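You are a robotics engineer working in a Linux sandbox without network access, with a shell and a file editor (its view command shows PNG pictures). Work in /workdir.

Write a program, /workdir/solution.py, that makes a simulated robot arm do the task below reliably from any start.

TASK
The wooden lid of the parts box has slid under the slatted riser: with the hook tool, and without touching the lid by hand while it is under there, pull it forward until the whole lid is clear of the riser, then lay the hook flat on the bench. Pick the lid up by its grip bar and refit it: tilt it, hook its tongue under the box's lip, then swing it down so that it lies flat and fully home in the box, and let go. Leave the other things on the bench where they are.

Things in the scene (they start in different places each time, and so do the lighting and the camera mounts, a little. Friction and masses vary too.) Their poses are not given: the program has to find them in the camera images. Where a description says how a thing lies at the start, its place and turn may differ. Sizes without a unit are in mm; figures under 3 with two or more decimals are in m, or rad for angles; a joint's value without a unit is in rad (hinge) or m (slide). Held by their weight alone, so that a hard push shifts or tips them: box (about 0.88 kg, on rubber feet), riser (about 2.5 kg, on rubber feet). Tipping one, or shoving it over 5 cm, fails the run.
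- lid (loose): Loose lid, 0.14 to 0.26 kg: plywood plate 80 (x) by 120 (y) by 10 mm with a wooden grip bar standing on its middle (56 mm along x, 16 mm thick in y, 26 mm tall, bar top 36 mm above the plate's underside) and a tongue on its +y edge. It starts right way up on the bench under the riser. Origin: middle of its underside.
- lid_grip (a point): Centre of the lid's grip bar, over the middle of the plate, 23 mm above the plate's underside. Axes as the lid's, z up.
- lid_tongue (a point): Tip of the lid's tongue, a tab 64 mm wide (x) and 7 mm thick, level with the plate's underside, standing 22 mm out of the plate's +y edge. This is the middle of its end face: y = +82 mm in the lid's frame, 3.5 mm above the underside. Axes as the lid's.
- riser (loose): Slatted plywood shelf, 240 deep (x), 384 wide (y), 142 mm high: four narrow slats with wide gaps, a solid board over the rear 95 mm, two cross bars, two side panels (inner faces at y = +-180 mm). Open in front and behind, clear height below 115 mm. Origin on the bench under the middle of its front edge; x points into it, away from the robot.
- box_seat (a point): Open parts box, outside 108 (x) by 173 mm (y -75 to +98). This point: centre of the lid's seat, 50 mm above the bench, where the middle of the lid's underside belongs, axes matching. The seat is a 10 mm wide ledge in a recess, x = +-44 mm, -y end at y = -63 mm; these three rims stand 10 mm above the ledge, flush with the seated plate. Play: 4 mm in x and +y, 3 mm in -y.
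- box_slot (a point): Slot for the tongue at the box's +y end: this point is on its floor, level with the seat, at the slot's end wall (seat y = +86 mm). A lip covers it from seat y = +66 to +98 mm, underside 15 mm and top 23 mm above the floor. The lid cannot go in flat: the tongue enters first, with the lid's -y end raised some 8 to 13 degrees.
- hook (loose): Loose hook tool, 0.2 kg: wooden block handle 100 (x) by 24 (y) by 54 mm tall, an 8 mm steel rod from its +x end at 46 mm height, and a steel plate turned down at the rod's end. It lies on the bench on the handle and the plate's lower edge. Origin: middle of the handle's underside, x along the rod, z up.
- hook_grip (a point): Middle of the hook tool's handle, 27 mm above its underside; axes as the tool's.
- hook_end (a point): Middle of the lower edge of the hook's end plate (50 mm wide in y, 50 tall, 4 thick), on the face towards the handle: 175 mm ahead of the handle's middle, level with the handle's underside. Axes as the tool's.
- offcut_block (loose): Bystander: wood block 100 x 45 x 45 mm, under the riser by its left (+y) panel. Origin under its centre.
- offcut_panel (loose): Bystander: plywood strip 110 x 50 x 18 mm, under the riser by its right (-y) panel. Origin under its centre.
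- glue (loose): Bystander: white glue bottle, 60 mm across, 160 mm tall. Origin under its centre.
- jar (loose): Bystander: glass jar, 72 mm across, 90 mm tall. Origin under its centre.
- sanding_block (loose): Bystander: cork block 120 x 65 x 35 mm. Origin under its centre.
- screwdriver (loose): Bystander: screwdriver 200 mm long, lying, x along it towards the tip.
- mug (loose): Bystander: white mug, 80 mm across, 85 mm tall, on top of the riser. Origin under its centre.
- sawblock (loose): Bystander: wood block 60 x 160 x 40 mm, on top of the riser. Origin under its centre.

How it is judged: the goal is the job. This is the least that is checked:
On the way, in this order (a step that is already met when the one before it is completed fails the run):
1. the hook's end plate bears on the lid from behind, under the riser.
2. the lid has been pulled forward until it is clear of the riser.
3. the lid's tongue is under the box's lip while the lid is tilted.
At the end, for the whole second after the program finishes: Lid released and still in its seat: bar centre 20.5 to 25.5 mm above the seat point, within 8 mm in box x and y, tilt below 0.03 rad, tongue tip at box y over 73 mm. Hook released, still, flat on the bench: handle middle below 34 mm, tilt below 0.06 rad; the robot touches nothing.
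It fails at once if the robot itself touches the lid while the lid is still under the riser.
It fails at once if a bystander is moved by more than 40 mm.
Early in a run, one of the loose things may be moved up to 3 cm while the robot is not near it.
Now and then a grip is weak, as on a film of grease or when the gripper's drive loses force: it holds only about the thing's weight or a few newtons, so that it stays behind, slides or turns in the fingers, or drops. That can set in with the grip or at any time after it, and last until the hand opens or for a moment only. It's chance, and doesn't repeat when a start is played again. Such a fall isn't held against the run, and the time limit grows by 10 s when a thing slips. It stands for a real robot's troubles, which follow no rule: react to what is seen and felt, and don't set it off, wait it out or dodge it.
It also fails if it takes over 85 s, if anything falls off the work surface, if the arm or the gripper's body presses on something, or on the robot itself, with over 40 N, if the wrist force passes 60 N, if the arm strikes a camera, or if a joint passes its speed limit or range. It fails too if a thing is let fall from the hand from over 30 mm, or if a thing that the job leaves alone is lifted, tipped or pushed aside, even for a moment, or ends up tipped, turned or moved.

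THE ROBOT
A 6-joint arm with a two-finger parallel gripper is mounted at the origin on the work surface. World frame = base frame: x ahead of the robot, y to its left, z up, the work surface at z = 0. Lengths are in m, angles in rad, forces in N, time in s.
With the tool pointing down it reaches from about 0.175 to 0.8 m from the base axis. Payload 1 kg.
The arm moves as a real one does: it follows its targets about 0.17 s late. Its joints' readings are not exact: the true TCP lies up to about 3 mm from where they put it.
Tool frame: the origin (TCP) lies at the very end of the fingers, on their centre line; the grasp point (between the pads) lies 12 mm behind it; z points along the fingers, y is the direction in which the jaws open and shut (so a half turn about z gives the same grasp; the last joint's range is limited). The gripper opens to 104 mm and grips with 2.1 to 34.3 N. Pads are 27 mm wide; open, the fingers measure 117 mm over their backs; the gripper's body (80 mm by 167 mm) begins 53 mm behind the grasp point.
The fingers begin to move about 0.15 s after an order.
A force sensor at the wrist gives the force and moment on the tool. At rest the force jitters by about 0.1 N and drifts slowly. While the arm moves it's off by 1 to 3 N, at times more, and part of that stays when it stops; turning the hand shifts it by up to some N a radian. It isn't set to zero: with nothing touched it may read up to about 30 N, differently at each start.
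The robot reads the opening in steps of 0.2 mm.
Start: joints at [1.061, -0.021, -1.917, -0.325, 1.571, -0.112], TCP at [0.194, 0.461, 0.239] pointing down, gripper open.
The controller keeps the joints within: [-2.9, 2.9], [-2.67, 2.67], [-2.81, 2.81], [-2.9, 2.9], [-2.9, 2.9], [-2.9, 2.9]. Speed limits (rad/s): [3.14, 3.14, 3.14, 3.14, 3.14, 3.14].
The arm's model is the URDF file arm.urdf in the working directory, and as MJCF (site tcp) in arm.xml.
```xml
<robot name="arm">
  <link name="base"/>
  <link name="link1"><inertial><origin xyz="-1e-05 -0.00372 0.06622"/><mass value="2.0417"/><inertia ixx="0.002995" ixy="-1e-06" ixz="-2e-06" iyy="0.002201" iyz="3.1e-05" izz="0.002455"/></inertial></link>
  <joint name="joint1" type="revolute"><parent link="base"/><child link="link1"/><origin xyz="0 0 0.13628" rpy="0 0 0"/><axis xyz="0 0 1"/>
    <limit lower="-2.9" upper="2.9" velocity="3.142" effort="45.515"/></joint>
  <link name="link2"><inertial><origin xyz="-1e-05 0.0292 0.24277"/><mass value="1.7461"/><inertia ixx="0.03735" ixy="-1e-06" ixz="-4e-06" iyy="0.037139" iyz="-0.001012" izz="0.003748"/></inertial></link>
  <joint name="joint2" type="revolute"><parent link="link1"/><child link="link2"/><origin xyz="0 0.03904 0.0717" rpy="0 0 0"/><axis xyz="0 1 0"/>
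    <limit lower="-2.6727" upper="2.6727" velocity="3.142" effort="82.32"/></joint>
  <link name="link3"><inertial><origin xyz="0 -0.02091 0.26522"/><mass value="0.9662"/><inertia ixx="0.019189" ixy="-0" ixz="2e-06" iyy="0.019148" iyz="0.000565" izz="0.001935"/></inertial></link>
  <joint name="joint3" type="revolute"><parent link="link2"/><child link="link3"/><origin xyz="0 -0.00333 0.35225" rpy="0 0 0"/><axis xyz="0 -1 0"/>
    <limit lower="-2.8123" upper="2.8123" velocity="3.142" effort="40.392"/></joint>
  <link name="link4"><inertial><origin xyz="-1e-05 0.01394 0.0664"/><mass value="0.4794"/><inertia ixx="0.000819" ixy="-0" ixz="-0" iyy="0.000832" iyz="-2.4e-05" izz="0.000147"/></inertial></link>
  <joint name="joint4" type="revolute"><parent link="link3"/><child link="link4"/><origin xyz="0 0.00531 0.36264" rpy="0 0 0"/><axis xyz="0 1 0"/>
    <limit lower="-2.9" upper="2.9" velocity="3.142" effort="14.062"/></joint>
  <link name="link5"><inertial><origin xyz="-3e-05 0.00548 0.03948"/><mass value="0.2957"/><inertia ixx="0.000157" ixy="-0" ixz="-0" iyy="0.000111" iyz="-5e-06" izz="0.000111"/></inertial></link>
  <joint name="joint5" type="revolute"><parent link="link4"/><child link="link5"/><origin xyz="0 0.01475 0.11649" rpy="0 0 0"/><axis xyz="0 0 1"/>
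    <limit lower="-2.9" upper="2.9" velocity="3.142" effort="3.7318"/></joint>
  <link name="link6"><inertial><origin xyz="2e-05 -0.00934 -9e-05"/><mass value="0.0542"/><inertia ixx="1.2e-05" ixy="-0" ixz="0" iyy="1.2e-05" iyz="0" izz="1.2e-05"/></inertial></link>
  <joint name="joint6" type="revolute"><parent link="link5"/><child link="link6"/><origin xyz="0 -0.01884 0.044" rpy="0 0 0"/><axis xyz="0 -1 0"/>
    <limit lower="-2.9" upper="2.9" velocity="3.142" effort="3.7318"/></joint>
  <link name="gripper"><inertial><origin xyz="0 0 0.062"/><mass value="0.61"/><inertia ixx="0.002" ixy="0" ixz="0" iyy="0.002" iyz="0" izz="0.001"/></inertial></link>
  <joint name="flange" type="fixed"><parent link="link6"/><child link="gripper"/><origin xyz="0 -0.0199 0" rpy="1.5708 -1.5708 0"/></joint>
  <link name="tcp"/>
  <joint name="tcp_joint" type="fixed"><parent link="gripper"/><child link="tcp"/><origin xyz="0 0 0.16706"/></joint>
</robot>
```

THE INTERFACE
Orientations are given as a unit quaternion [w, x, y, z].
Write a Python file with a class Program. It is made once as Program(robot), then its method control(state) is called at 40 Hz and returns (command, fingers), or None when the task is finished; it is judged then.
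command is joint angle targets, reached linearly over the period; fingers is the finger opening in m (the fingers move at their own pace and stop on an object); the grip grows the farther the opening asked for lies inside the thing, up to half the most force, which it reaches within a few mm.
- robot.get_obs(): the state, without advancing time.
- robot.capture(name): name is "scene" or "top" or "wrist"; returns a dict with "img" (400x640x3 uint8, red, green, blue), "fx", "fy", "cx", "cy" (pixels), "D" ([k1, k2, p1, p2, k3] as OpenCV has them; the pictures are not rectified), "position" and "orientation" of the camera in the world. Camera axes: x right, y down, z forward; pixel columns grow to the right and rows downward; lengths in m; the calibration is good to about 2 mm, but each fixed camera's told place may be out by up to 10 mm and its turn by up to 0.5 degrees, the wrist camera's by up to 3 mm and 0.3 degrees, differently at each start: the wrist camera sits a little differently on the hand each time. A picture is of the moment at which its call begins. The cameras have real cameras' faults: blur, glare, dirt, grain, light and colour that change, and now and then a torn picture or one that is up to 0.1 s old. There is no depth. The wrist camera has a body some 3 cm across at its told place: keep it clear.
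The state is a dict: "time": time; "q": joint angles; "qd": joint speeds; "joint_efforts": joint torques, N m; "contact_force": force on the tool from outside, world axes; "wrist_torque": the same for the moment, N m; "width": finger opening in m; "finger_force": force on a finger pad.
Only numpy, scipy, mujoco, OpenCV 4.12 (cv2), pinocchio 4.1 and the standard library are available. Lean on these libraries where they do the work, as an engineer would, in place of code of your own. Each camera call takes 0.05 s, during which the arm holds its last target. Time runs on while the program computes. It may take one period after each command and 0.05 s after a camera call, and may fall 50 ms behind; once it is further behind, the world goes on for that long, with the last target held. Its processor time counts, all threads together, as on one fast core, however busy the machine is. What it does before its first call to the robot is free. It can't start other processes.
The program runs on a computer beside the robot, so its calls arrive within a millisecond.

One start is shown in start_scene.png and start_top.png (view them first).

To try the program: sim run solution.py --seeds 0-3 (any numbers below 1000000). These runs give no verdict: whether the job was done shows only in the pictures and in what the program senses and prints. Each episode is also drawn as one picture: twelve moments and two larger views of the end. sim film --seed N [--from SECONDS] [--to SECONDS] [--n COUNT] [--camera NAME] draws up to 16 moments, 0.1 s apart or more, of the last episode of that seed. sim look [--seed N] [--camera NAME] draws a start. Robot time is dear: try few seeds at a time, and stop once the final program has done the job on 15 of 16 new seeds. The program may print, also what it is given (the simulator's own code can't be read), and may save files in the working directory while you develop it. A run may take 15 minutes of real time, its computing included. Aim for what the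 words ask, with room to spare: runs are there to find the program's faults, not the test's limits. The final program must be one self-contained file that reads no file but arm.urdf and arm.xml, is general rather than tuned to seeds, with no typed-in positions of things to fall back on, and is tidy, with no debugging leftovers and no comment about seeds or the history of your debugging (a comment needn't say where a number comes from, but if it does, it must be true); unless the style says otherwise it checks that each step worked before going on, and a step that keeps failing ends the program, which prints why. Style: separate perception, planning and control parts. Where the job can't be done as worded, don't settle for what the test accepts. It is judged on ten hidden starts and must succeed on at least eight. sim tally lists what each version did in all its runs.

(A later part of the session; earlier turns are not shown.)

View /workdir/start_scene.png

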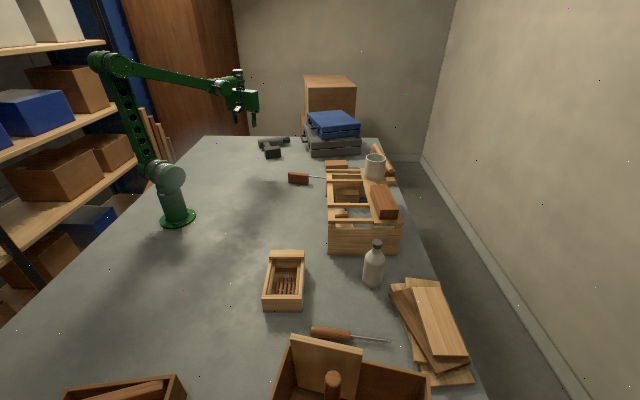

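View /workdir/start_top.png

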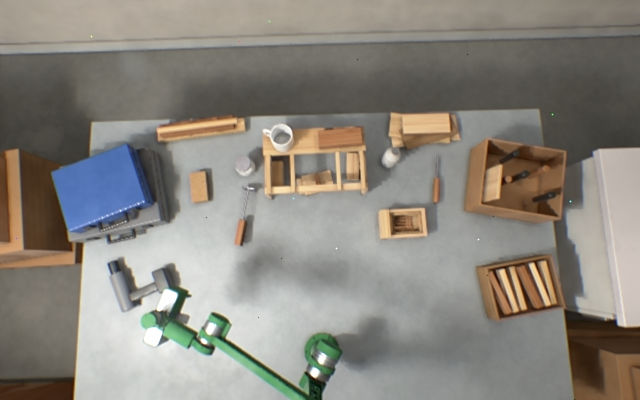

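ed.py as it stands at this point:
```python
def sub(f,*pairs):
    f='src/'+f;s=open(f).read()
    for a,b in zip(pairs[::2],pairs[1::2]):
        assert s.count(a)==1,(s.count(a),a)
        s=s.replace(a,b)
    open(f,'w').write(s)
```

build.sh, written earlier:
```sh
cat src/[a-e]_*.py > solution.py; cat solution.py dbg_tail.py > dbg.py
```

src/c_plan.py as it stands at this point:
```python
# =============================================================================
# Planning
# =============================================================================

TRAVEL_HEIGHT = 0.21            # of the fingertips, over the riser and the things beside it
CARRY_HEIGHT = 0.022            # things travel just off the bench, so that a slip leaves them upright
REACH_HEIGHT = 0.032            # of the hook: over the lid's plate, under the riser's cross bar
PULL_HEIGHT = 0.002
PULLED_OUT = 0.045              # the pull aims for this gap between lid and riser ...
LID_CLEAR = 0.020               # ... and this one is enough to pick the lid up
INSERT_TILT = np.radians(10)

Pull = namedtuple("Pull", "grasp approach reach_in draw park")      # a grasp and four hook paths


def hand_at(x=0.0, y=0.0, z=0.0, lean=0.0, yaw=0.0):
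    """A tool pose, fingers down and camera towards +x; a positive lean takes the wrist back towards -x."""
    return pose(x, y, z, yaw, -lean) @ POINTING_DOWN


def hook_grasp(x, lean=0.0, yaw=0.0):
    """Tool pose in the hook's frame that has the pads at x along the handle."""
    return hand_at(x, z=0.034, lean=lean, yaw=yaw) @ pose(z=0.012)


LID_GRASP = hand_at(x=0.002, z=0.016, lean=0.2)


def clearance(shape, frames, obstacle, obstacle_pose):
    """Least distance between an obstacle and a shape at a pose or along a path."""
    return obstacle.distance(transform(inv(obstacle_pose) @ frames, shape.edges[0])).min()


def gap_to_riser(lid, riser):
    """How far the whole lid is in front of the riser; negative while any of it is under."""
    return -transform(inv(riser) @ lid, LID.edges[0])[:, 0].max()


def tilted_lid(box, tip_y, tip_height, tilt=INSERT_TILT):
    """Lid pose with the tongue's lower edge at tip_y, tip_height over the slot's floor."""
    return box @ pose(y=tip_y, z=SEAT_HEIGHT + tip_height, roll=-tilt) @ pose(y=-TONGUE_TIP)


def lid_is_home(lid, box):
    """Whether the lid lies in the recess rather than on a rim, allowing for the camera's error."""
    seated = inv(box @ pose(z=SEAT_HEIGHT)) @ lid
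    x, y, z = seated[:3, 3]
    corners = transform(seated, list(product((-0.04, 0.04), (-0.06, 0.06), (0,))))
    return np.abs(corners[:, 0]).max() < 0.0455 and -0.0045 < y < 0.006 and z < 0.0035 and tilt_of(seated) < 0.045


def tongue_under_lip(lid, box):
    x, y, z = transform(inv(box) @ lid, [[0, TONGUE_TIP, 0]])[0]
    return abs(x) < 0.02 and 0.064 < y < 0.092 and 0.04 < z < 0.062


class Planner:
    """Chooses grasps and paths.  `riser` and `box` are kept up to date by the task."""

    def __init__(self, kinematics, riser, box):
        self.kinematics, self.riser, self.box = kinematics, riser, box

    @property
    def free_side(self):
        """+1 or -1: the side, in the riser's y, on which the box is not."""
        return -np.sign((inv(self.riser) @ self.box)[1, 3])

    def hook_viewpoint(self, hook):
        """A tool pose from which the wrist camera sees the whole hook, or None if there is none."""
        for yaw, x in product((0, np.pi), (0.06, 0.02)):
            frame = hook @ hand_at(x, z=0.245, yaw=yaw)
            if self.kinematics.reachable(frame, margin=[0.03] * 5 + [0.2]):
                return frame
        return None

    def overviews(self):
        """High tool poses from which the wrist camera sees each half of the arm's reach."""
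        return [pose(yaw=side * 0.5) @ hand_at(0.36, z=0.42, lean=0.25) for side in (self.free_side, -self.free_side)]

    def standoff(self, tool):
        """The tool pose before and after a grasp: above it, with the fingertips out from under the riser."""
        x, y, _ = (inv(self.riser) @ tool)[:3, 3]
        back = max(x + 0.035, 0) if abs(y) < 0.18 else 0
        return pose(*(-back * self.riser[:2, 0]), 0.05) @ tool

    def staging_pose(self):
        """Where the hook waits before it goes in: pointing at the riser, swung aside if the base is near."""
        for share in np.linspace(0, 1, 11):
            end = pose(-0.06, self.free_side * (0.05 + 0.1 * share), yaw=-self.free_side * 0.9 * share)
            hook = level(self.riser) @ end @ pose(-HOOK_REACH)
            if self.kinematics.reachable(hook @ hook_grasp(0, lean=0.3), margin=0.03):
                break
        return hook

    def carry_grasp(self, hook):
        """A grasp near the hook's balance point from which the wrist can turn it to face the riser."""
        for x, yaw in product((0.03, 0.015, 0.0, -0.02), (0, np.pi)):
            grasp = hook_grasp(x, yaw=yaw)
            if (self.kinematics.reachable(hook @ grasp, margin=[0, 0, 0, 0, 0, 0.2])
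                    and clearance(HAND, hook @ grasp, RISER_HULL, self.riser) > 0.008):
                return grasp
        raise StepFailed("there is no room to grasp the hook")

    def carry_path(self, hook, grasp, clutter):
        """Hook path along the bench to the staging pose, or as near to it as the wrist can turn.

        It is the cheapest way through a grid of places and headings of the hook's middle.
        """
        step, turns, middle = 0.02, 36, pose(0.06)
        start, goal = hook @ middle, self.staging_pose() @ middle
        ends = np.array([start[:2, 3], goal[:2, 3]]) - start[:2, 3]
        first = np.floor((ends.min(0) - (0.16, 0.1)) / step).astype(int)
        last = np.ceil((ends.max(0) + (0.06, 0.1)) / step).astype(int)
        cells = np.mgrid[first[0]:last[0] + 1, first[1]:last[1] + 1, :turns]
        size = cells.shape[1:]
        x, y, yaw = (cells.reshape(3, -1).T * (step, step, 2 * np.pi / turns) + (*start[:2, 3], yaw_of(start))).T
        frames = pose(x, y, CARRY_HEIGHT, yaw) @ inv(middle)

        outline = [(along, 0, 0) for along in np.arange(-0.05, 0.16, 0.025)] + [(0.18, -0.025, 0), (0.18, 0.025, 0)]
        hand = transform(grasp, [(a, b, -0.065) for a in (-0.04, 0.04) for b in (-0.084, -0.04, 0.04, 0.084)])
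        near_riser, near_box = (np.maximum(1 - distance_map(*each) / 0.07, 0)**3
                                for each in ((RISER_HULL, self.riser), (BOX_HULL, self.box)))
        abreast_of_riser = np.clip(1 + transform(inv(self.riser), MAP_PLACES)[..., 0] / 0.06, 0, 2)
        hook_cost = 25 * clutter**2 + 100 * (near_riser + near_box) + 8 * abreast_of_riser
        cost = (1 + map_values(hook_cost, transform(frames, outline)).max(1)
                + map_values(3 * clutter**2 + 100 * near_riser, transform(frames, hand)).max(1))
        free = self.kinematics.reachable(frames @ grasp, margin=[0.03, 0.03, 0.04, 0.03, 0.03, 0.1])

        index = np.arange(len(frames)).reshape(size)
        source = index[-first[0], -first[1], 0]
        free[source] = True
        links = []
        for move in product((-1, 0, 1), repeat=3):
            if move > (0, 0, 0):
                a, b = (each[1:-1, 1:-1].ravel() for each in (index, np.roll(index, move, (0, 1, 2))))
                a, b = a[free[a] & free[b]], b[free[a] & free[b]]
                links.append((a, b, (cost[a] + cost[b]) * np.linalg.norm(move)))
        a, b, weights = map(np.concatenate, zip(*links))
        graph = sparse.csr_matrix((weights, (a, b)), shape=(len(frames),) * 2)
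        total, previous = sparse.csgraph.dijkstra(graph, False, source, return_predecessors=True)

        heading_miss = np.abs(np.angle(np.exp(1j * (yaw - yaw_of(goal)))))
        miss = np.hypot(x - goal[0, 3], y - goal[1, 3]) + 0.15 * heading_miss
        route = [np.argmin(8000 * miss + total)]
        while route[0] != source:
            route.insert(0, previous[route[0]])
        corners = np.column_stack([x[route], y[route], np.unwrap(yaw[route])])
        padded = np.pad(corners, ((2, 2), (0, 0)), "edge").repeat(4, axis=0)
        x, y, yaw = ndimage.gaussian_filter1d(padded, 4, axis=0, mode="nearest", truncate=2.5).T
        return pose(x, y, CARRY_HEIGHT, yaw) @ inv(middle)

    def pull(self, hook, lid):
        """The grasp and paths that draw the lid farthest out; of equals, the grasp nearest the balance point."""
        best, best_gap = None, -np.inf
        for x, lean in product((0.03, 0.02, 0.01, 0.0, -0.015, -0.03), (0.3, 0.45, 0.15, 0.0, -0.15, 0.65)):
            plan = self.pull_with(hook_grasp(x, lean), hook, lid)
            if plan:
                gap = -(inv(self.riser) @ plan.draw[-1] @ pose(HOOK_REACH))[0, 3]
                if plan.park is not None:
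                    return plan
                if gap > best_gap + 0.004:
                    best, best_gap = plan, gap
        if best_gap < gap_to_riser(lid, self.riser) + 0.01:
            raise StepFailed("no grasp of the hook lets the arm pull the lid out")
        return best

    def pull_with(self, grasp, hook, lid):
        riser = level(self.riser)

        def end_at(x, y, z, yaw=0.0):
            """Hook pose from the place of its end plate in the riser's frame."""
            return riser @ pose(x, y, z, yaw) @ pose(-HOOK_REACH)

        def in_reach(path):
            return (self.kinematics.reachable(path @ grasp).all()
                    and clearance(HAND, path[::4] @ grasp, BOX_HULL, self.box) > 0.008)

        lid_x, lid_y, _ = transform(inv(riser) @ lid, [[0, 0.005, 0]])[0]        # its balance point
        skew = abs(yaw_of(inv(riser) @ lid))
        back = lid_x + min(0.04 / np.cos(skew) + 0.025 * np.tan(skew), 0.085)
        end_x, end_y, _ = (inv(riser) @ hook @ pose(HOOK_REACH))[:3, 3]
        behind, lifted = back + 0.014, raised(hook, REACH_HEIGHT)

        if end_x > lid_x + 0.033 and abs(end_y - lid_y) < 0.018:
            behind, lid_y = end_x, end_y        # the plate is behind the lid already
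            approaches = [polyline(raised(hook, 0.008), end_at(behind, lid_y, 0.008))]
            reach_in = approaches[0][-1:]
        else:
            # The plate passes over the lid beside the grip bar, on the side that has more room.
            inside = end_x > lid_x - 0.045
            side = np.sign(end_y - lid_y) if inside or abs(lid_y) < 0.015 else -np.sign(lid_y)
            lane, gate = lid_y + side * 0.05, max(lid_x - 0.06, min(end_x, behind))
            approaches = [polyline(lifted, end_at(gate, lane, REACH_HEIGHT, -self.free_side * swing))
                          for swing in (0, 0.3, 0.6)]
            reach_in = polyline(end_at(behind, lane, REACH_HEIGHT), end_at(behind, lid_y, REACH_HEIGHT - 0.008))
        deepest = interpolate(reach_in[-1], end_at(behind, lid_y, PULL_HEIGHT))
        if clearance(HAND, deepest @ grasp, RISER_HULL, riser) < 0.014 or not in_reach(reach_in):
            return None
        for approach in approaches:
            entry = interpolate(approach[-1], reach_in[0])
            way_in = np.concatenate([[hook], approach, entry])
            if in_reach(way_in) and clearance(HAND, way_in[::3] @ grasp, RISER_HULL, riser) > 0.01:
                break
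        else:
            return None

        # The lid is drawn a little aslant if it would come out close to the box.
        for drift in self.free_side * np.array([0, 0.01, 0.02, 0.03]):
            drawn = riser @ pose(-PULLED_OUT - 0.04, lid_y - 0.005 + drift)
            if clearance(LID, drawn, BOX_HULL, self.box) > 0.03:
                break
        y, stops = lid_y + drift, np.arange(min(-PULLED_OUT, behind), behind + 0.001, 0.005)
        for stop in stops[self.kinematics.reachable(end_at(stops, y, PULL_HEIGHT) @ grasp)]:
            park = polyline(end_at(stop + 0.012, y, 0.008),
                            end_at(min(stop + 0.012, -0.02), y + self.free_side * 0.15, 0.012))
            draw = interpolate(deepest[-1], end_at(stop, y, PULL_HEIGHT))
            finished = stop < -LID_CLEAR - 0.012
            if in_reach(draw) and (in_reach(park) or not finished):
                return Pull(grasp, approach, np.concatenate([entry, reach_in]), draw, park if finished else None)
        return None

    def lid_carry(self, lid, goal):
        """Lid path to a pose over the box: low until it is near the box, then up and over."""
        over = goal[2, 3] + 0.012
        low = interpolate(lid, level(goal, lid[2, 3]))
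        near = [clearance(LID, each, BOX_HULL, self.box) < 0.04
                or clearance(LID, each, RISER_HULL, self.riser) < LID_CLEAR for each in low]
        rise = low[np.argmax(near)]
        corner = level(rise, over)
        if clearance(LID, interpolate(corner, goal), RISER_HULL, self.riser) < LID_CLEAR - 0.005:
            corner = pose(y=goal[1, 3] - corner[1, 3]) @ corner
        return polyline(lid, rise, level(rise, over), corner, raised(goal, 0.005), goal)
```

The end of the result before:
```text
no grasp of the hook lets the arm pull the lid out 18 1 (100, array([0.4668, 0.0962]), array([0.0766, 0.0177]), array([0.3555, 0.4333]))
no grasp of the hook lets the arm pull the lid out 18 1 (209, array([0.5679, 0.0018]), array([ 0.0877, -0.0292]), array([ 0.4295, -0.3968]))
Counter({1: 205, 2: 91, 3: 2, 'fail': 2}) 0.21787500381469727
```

```bash
cd /workdir; python - <<'E'
from ed import sub
sub('c_plan.py','hook_grasp(0, lean=0.3)','hook_grasp(-0.02, lean=0.3)')
E
sh build.sh; (python t6.py | tail -5) & for s in 20 7 9; do sim run dbg.py --seeds $s & done; wait
```

```text
no grasp of the hook lets the arm pull the lid out 18 1 (100, array([0.4668, 0.0962]), array([0.0766, 0.0177]), array([0.3555, 0.4333]))
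Counter({1: 205, 2: 92, 3: 2, 'fail': 1}) 0.21571826934814453
seed 7: ran (55.44 s, 2.57 s of it while the program computed)
  peaks (forces smoothed over 0.04 s; joint_speed as a share of its limit): {'wrist_N': 3.44, 'joint_speed': 0.58}
  printed:
    [  0.0 s] finding the things
    [  0.0 s] bringing the hook to the riser
    [ 14.4 s] pulling the lid out
    [ 35.3 s] measuring the box
    [ 37.5 s] refitting the lid
    [ 44.2 s] the lid has shifted in the fingers; allowing for that
    [ 51.5 s] refitting the lid failed: the lid does not lie flat in its seat
    [ 52.6 s] refitting the lid
    [ 53.5 s] done: the lid is home and the hook lies on the bench
    d/run_41284.pkl
seed 9: ran (49.38 s, 2.56 s of it while the program computed)
  peaks (forces smoothed over 0.04 s; joint_speed as a share of its limit): {'wrist_N': 9.01, 'joint_speed': 0.58}
  printed:
    [  0.0 s] finding the things
    [  0.0 s] bringing the hook to the riser
    [  9.5 s] pulling the lid out
    [ 30.6 s] measuring the box
    [ 33.0 s] refitting the lid
    [ 47.3 s] done: the lid is home and the hook lies on the bench
    d/run_33129.pkl
seed 7 drawn, picture: /workdir/pics/film_9_7.png
1 run
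seed 9 drawn, picture: /workdir/pics/film_7_9.png
1 run
seed 20: stopped at 85.00 s: out of time (85.0 s, 4.15 s of it while the program computed)
  peaks (forces smoothed over 0.04 s; joint_speed as a share of its limit): {'wrist_N': 9.24, 'joint_speed': 0.59}
  printed:
    [  0.0 s] finding the things
    [  0.0 s] bringing the hook to the riser
    [  9.8 s] pulling the lid out
    [ 60.2 s] measuring the box
    [ 62.4 s] refitting the lid
    [ 76.1 s] refitting the lid failed: the lid does not lie flat in its seat
    [ 77.3 s] refitting the lid
    [ 83.6 s] refitting the lid failed: the tool met a force of 6.0 N
    d/run_28923.pkl
seed 20 drawn, picture: /workdir/pics/film_8_20.png
1 run
```

```bash
cd /workdir; python v.py d/run_28923.pkl 9 85; cp m.png m0.png; python v.py d/run_41284.pkl 35 60; cp m.png m1.png; python v.py d/run_33129.pkl
```

View /workdir/m0.png

View /workdir/m1.png

```text
5 11.7 RISER [494.6 -73.9   0.4] [-0.4 -0.   0. ] q=0.67  d: [ 0.6 -0.6  0.4] [ 0.3 -0.   0. ] w100.1
5 11.7 LID [548.4 -95.7  -0.3] [11.9 -0.   0. ] q=0.93  d: [-0.2 -0.3 -0.3] [ 0.3 -0.   0. ] w100.1
6 13.8 HOOK [299.1 166.9  -0.6] [-43.3  -0.   -0. ] q=0.54  d: [ 0.1 -1.6 -0.6] [-0.3 -0.  -0. ] w56.0
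6 13.8 HOOK_END [299.2 166.7  -0.6] [-43.2  -0.   -0. ] q=0.67  d: [ 0.3 -0.1  0. ] [ 0.1 -0.  -0. ] w56.0
7 16.3 HOOK [298.8 167.7  -0.9] [-42.5  -0.    0. ] q=0.77  d: [-0.9  0.2 -1.1] [ 0.7  0.  -0. ] w24.0
8 19.4 HOOK [320.3  12.7  31.5] [-16.9   0.4  -0. ] q=0.66  d: [-0.2  0.1  0.4] [0.  0.4 0. ] w24.0
9 27.4 LID [444.5 -92.   -0.3] [-0.1  0.  -0. ] q=0.78  d: [-0.1  0.1 -0.3] [-0.4  0.  -0. ] w44.1
10 28.9 HOOK [310.1 -88.7  -0.6] [-0.8 -0.  -0. ] q=0.47  d: [-0.4 -0.9 -0.6] [-0.2 -0.  -0. ] w56.0
10 28.9 HOOK_END [310.1 -88.6  -0.6] [-0.7 -0.  -0. ] q=0.72  d: [-0.   0.2 -0. ] [ 0. -0. -0.] w56.0
13 32.0 HOOK [238.3 571.6  -0. ] [-155.4    0.     0. ] q=0.21  d: [-5.5 -1.1 -0. ] [-4.1  0.   0. ] w56.0
13 32.0 HOOK_END [238.3 571.6  -0. ] [-155.4    0.     0. ] q=0.00  d: [-0.  0.  0.] [0. 0. 0.] w56.0
14 35.8 HOOK [ 543.  -498.2   -0.2] [19.8  0.  -0. ] q=0.39  d: [-3.2 -0.1 -0.2] [ 0.  0. -0.] w56.0
14 35.8 HOOK_END [ 543.  -498.2   -0.2] [19.8  0.  -0. ] q=0.02  d: [-0.1 -0.  -0. ] [-0. -0.  0.] w56.0
15 39.6 HOOK [247.1 578.6  -0.1] [18.8 -0.  -0. ] q=0.12  d: [ 2.5  0.8 -0.1] [-1.4 -0.  -0. ] w56.0
15 39.6 HOOK_END [247.  578.6  -0.1] [18.8 -0.  -0. ] q=0.00  d: [-0.1  0.  -0. ] [ 0. -0. -0.] w56.0
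18 43.9 HOOK [ 410.4 -189.7   -0.1] [122.3   0.    0. ] q=0.02  d: [-5.  -4.4 -0.1] [-1.6  0.   0. ] w56.0
18 43.9 HOOK_END [ 410.4 -189.7   -0.1] [122.3   0.    0. ] q=0.00  d: [0. 0. 0.] [ 0.  0. -0.] w56.0
19 45.2 HOOK [ 417.3 -187.1   -0. ] [-62.7  -0.    0. ] q=0.02  d: [-0.2 -0.7 -0. ] [ 0.3 -0.   0. ] w56.0
19 45.2 HOOK_END [ 417.3 -187.1   -0. ] [-62.7  -0.    0. ] q=0.00  d: [0. 0. 0.] [ 0.  0. -0.] w56.0
22 48.5 HOOK [310.1 -88.6  -0.8] [-0.8 -0.  -0. ] q=0.50  d: [ 0.1 -0.6 -0.8] [-0.8 -0.  -0. ] w56.0
22 48.5 HOOK_END [310.1 -88.6  -0.8] [-0.7 -0.  -0. ] q=0.71  d: [-0.  0.  0.] [ 0.1 -0.  -0. ] w56.0
23 50.9 HOOK [308.9 -87.5   1.6] [-0.8 -0.  -0. ] q=0.55  d: [-1.4  1.1  1.5] [0.1 0.  0. ] w24.0
24 52.6 HOOK [309.2 -88.9  12. ] [-0.  -0.4  0. ] q=0.67  d: [ 0.4 -0.1  2.4] [ 0.3 -0.4  0. ] w24.0
25 58.7 HOOK [287.8  62.2  -0.2] [ 0.2 -0.  -0. ] q=0.76  d: [ 0.6  0.8 -0.2] [-0.3 -0.  -0. ] w56.0
25 58.7 HOOK_END [288.   62.6  -0.2] [ 0.1 -0.  -0. ] q=0.86  d: [ 0.3  0.4 -0. ] [-0.1  0.  -0. ] w56.0
26 60.2 LID [409.2 -92.4  -0.3] [ 0.1 -0.   0. ] q=0.96  d: [ 0.2 -0.2 -0.3] [ 0.4 -0.   0. ] w44.1
27 62.4 BOX [ 376.1 -375.1    0.3] [-6.3 -0.  -0. ] q=0.88  d: [-0.1 -0.2  0.3] [ 0.4 -0.  -0. ] w44.1
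28 65.7 LID [409.  -92.1   0.3] [ 0.1 -0.   0. ] q=0.82  d: [-0.   0.5  0.6] [ 0.1 -0.   0. ] w15.8
29 66.6 LID [409.9 -90.4  22.2] [ 0.5 -0.9 -0. ] q=0.82  d: [0.4 0.  0.1] [ 0.1 -0.9 -0. ] w15.8
30 69.2 LID [ 373.9 -398.8   90.9] [ -6.3  -0.6 -10. ] q=0.74  d: [ 0.8 -0.   0.3] [-0.  -0.6 -0. ] w15.8
31 76.1 LID [ 373.6 -374.3   62.3] [-6.4  0.4  0.9] q=0.71  d: [-0.6  0.7  2. ] [-0.1  0.4  0.9] w44.1
31 76.1 BOX [ 376.2 -375.     0.4] [-6.4 -0.  -0. ] q=0.96  d: [0.  0.  0.1] [-0. -0. -0.] w44.1
32 78.2 LID [ 377.2 -376.1   56.9] [-6.1  0.2 -2.8] q=0.71  d: [-0.9  0.7  0.5] [0.3 0.2 1.2] w44.1
32 78.2 BOX [ 376.1 -375.1    0.4] [-6.4 -0.  -0. ] q=0.91  d: [-0. -0.  0.] [-0. -0.  0.] w44.1
33 80.6 LID [ 376.7 -375.2   54.2] [-6.5  0.1 -2.8] q=0.63  d: [-0.4  1.4 -2.8] [-0.3 -0.  -0. ] w16.2
10 35.3 LID [522.8 104.4  -0.7] [-1. -0.  0.] q=0.92  d: [ 0.5  0.5 -0.7] [ 0.4 -0.   0. ] w44.1
11 37.5 BOX [536.6 432.4  -0.5] [11.6  0.  -0. ] q=0.90  d: [ 0.6 -0.3 -0.5] [ 0.  0. -0.] w44.1
12 40.7 LID [522.6 105.8  -0.5] [-0.9  0.  -0. ] q=0.79  d: [-0.   1.4  0.4] [ 0.3 -0.  -0. ] w15.8
13 41.6 LID [522.5 106.7  21.5] [-0.6  0.   0. ] q=0.82  d: [-0.  -0.1  0.2] [-0. -0.  0.] w15.8
14 44.2 LID [541.2 408.   85. ] [ 11.5  -0.4 -10. ] q=0.89  d: [-0.1 -0.4 -5. ] [-0.1 -0.3 -0. ] w15.8
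15 51.5 LID [534.7 431.8  58.4] [11.2 -0.6 -3.9] q=0.86  d: [-0.   0.5  3.9] [-0.4  6.6 -4. ] w44.1
15 51.5 BOX [536.9 432.4  -0.4] [11.5  0.  -0. ] q=0.89  d: [ 0.2 -0.   0.1] [-0.1 -0.  -0. ] w44.1
16 53.5 LID [536.4 434.   48.8] [11.5 -0.7 -0.2] q=0.91  d: [-0.5 -0.3 -0.8] [ 0.  -0.7 -0.2] w44.1
16 53.5 BOX [536.8 432.5  -0.3] [11.6  0.  -0. ] q=0.89  d: [-0.1  0.1  0.1] [ 0.1  0.  -0. ] w44.1
0 0.0 RISER [624.1  -3.   -0. ] [ 0.9 -0.  -0. ] q=0.82  d: [ 2.3  4.9 -0. ] [-1.4 -0.  -0. ] w103.7
0 0.0 BOX [ 575.9 -367.9    0. ] [ 1.9 -0.   0. ] q=0.77  d: [ 3.9 -0.4  0. ] [ 1.9 -0.   0. ] w103.7
3 2.7 HOOK [479.9 247.7  -0.7] [37.3 -0.  -0. ] q=0.82  d: [ 0.3  0.6 -0.7] [-0.4 -0.  -0. ] w56.0
3 2.7 HOOK_END [480.2 247.7  -0.7] [37.4 -0.  -0. ] q=0.80  d: [ 0.2 -0.2 -0. ] [ 0.1 -0.   0. ] w56.0
4 5.2 HOOK [477.5 245.3  -0.4] [36.4 -0.   0. ] q=0.43  d: [-3.4 -0.2 -0.6] [-0.6 -0.   0. ] w24.0
5 11.1 RISER [615.9  -8.3  -0.1] [ 0.4 -0.   0. ] q=0.73  d: [ 0.8  0.7 -0.1] [-0.4 -0.   0. ] w100.1
5 11.1 LID [673.5   8.3  -0.4] [11.  0.  0.] q=0.88  d: [-0.3  0.2 -0.4] [0.2 0.  0. ] w100.1
6 13.2 HOOK [389.4  47.9  -0.7] [-2.8 -0.  -0. ] q=0.81  d: [ 0.3 -0.5 -0.7] [ 0.2 -0.  -0. ] w56.0
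6 13.2 HOOK_END [389.5  47.6  -0.7] [-2.8 -0.  -0. ] q=0.83  d: [ 0.1 -0.2 -0. ] [ 0.1 -0.   0. ] w56.0
7 16.0 HOOK [386.   45.8   2.8] [-2.3 -0.1 -0.1] q=0.56  d: [-3.3 -2.2  2.6] [ 0.6 -0.   0. ] w24.0
8 18.7 HOOK [436.4 -41.3  28.6] [ 0.8 -1.3 -0. ] q=0.59  d: [ 1.8 -0.2 -6. ] [-0.2 -1.3  0. ] w24.0
9 29.1 HOOK [406.6 161.2  -0.8] [ 0.2 -0.  -0. ] q=0.86  d: [ 0.3  0.2 -0.8] [-0. -0. -0.] w56.0
9 29.1 HOOK_END [406.7 160.9  -0.8] [ 0.3 -0.  -0. ] q=0.84  d: [ 0.1 -0.2 -0. ] [ 0.1 -0.   0. ] w56.0
10 30.6 LID [529.9   9.6   0.3] [0.5 0.  0. ] q=0.91  d: [0.4 0.3 0.3] [0.3 0.  0. ] w44.1
11 33.0 BOX [ 568.  -374.    -0.1] [ 1.1 -0.  -0. ] q=0.73  d: [ 0.1 -0.1 -0.1] [ 0. -0. -0.] w44.1
12 36.4 LID [529.    9.3   0.1] [0.7 0.  0.1] q=0.80  d: [-0.6 -0.6 -0.1] [ 0.2 -0.   0. ] w15.8
13 37.3 LID [529.4   9.4  22.1] [ 0.8 -0.3  0. ] q=0.85  d: [0.1 0.  0.1] [ 0.  -0.3  0. ] w15.8
14 40.4 LID [ 568.5 -397.8   90.2] [ 1.  -0.5 -9.9] q=0.85  d: [0.4 0.1 0.1] [-0.  -0.4  0. ] w15.8
15 47.3 LID [ 563.9 -374.1   50.5] [ 0.8 -0.4  1.2] q=0.76  d: [-0.1 -0.   0.6] [-0.3 -0.4  1.2] w44.1
15 47.3 BOX [ 568.1 -374.2    0.5] [ 1. -0. -0.] q=0.90  d: [ 0.  -0.2  0.6] [-0. -0. -0.] w44.1
```

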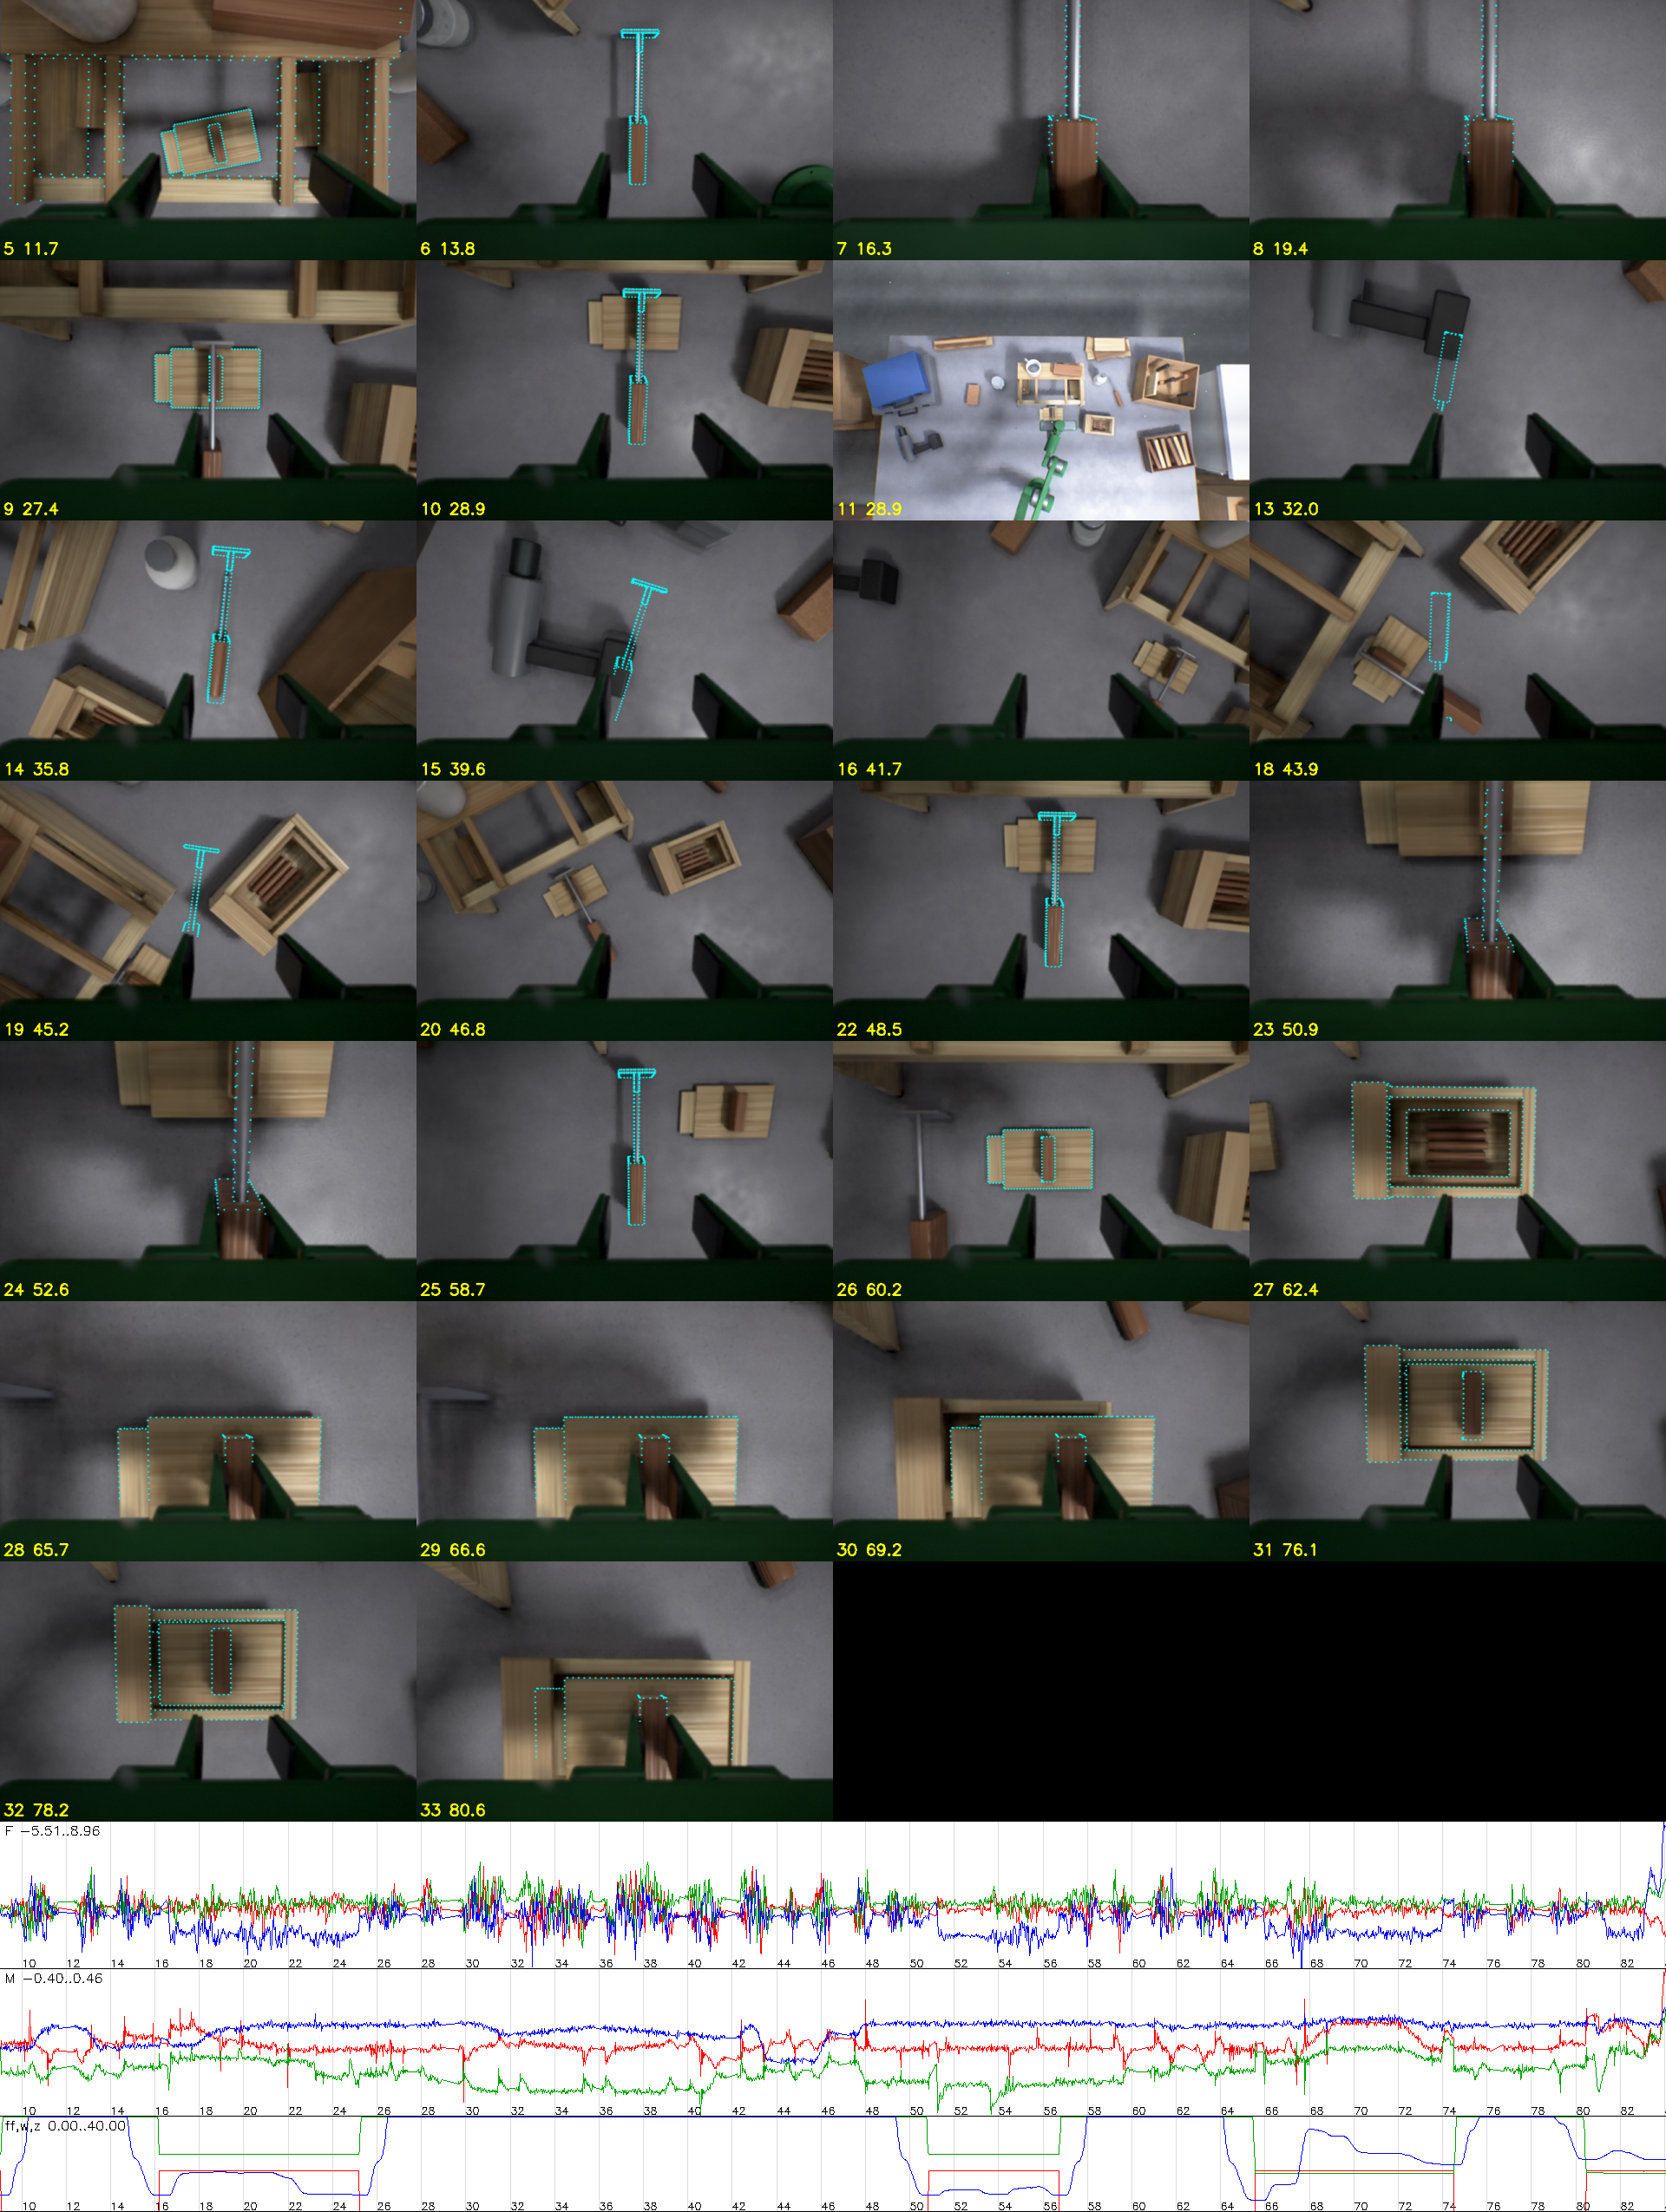

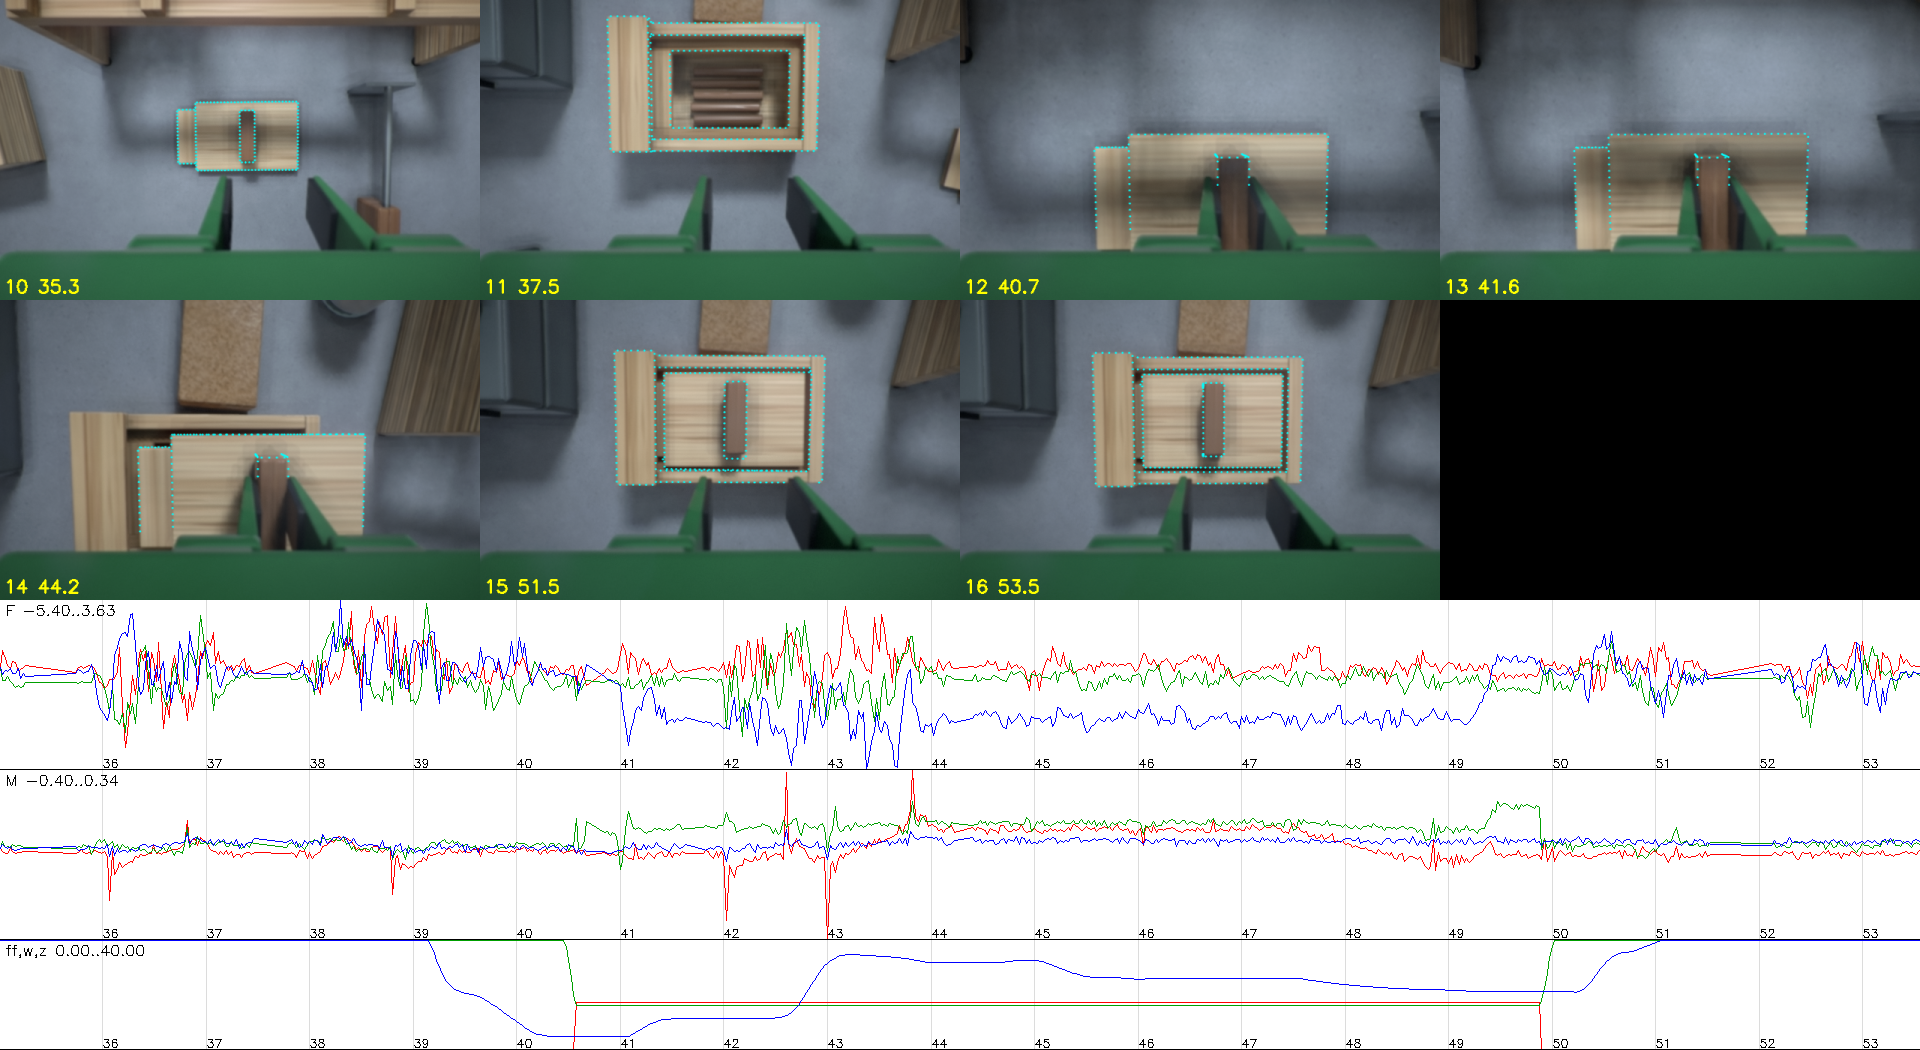

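View /workdir/m.png

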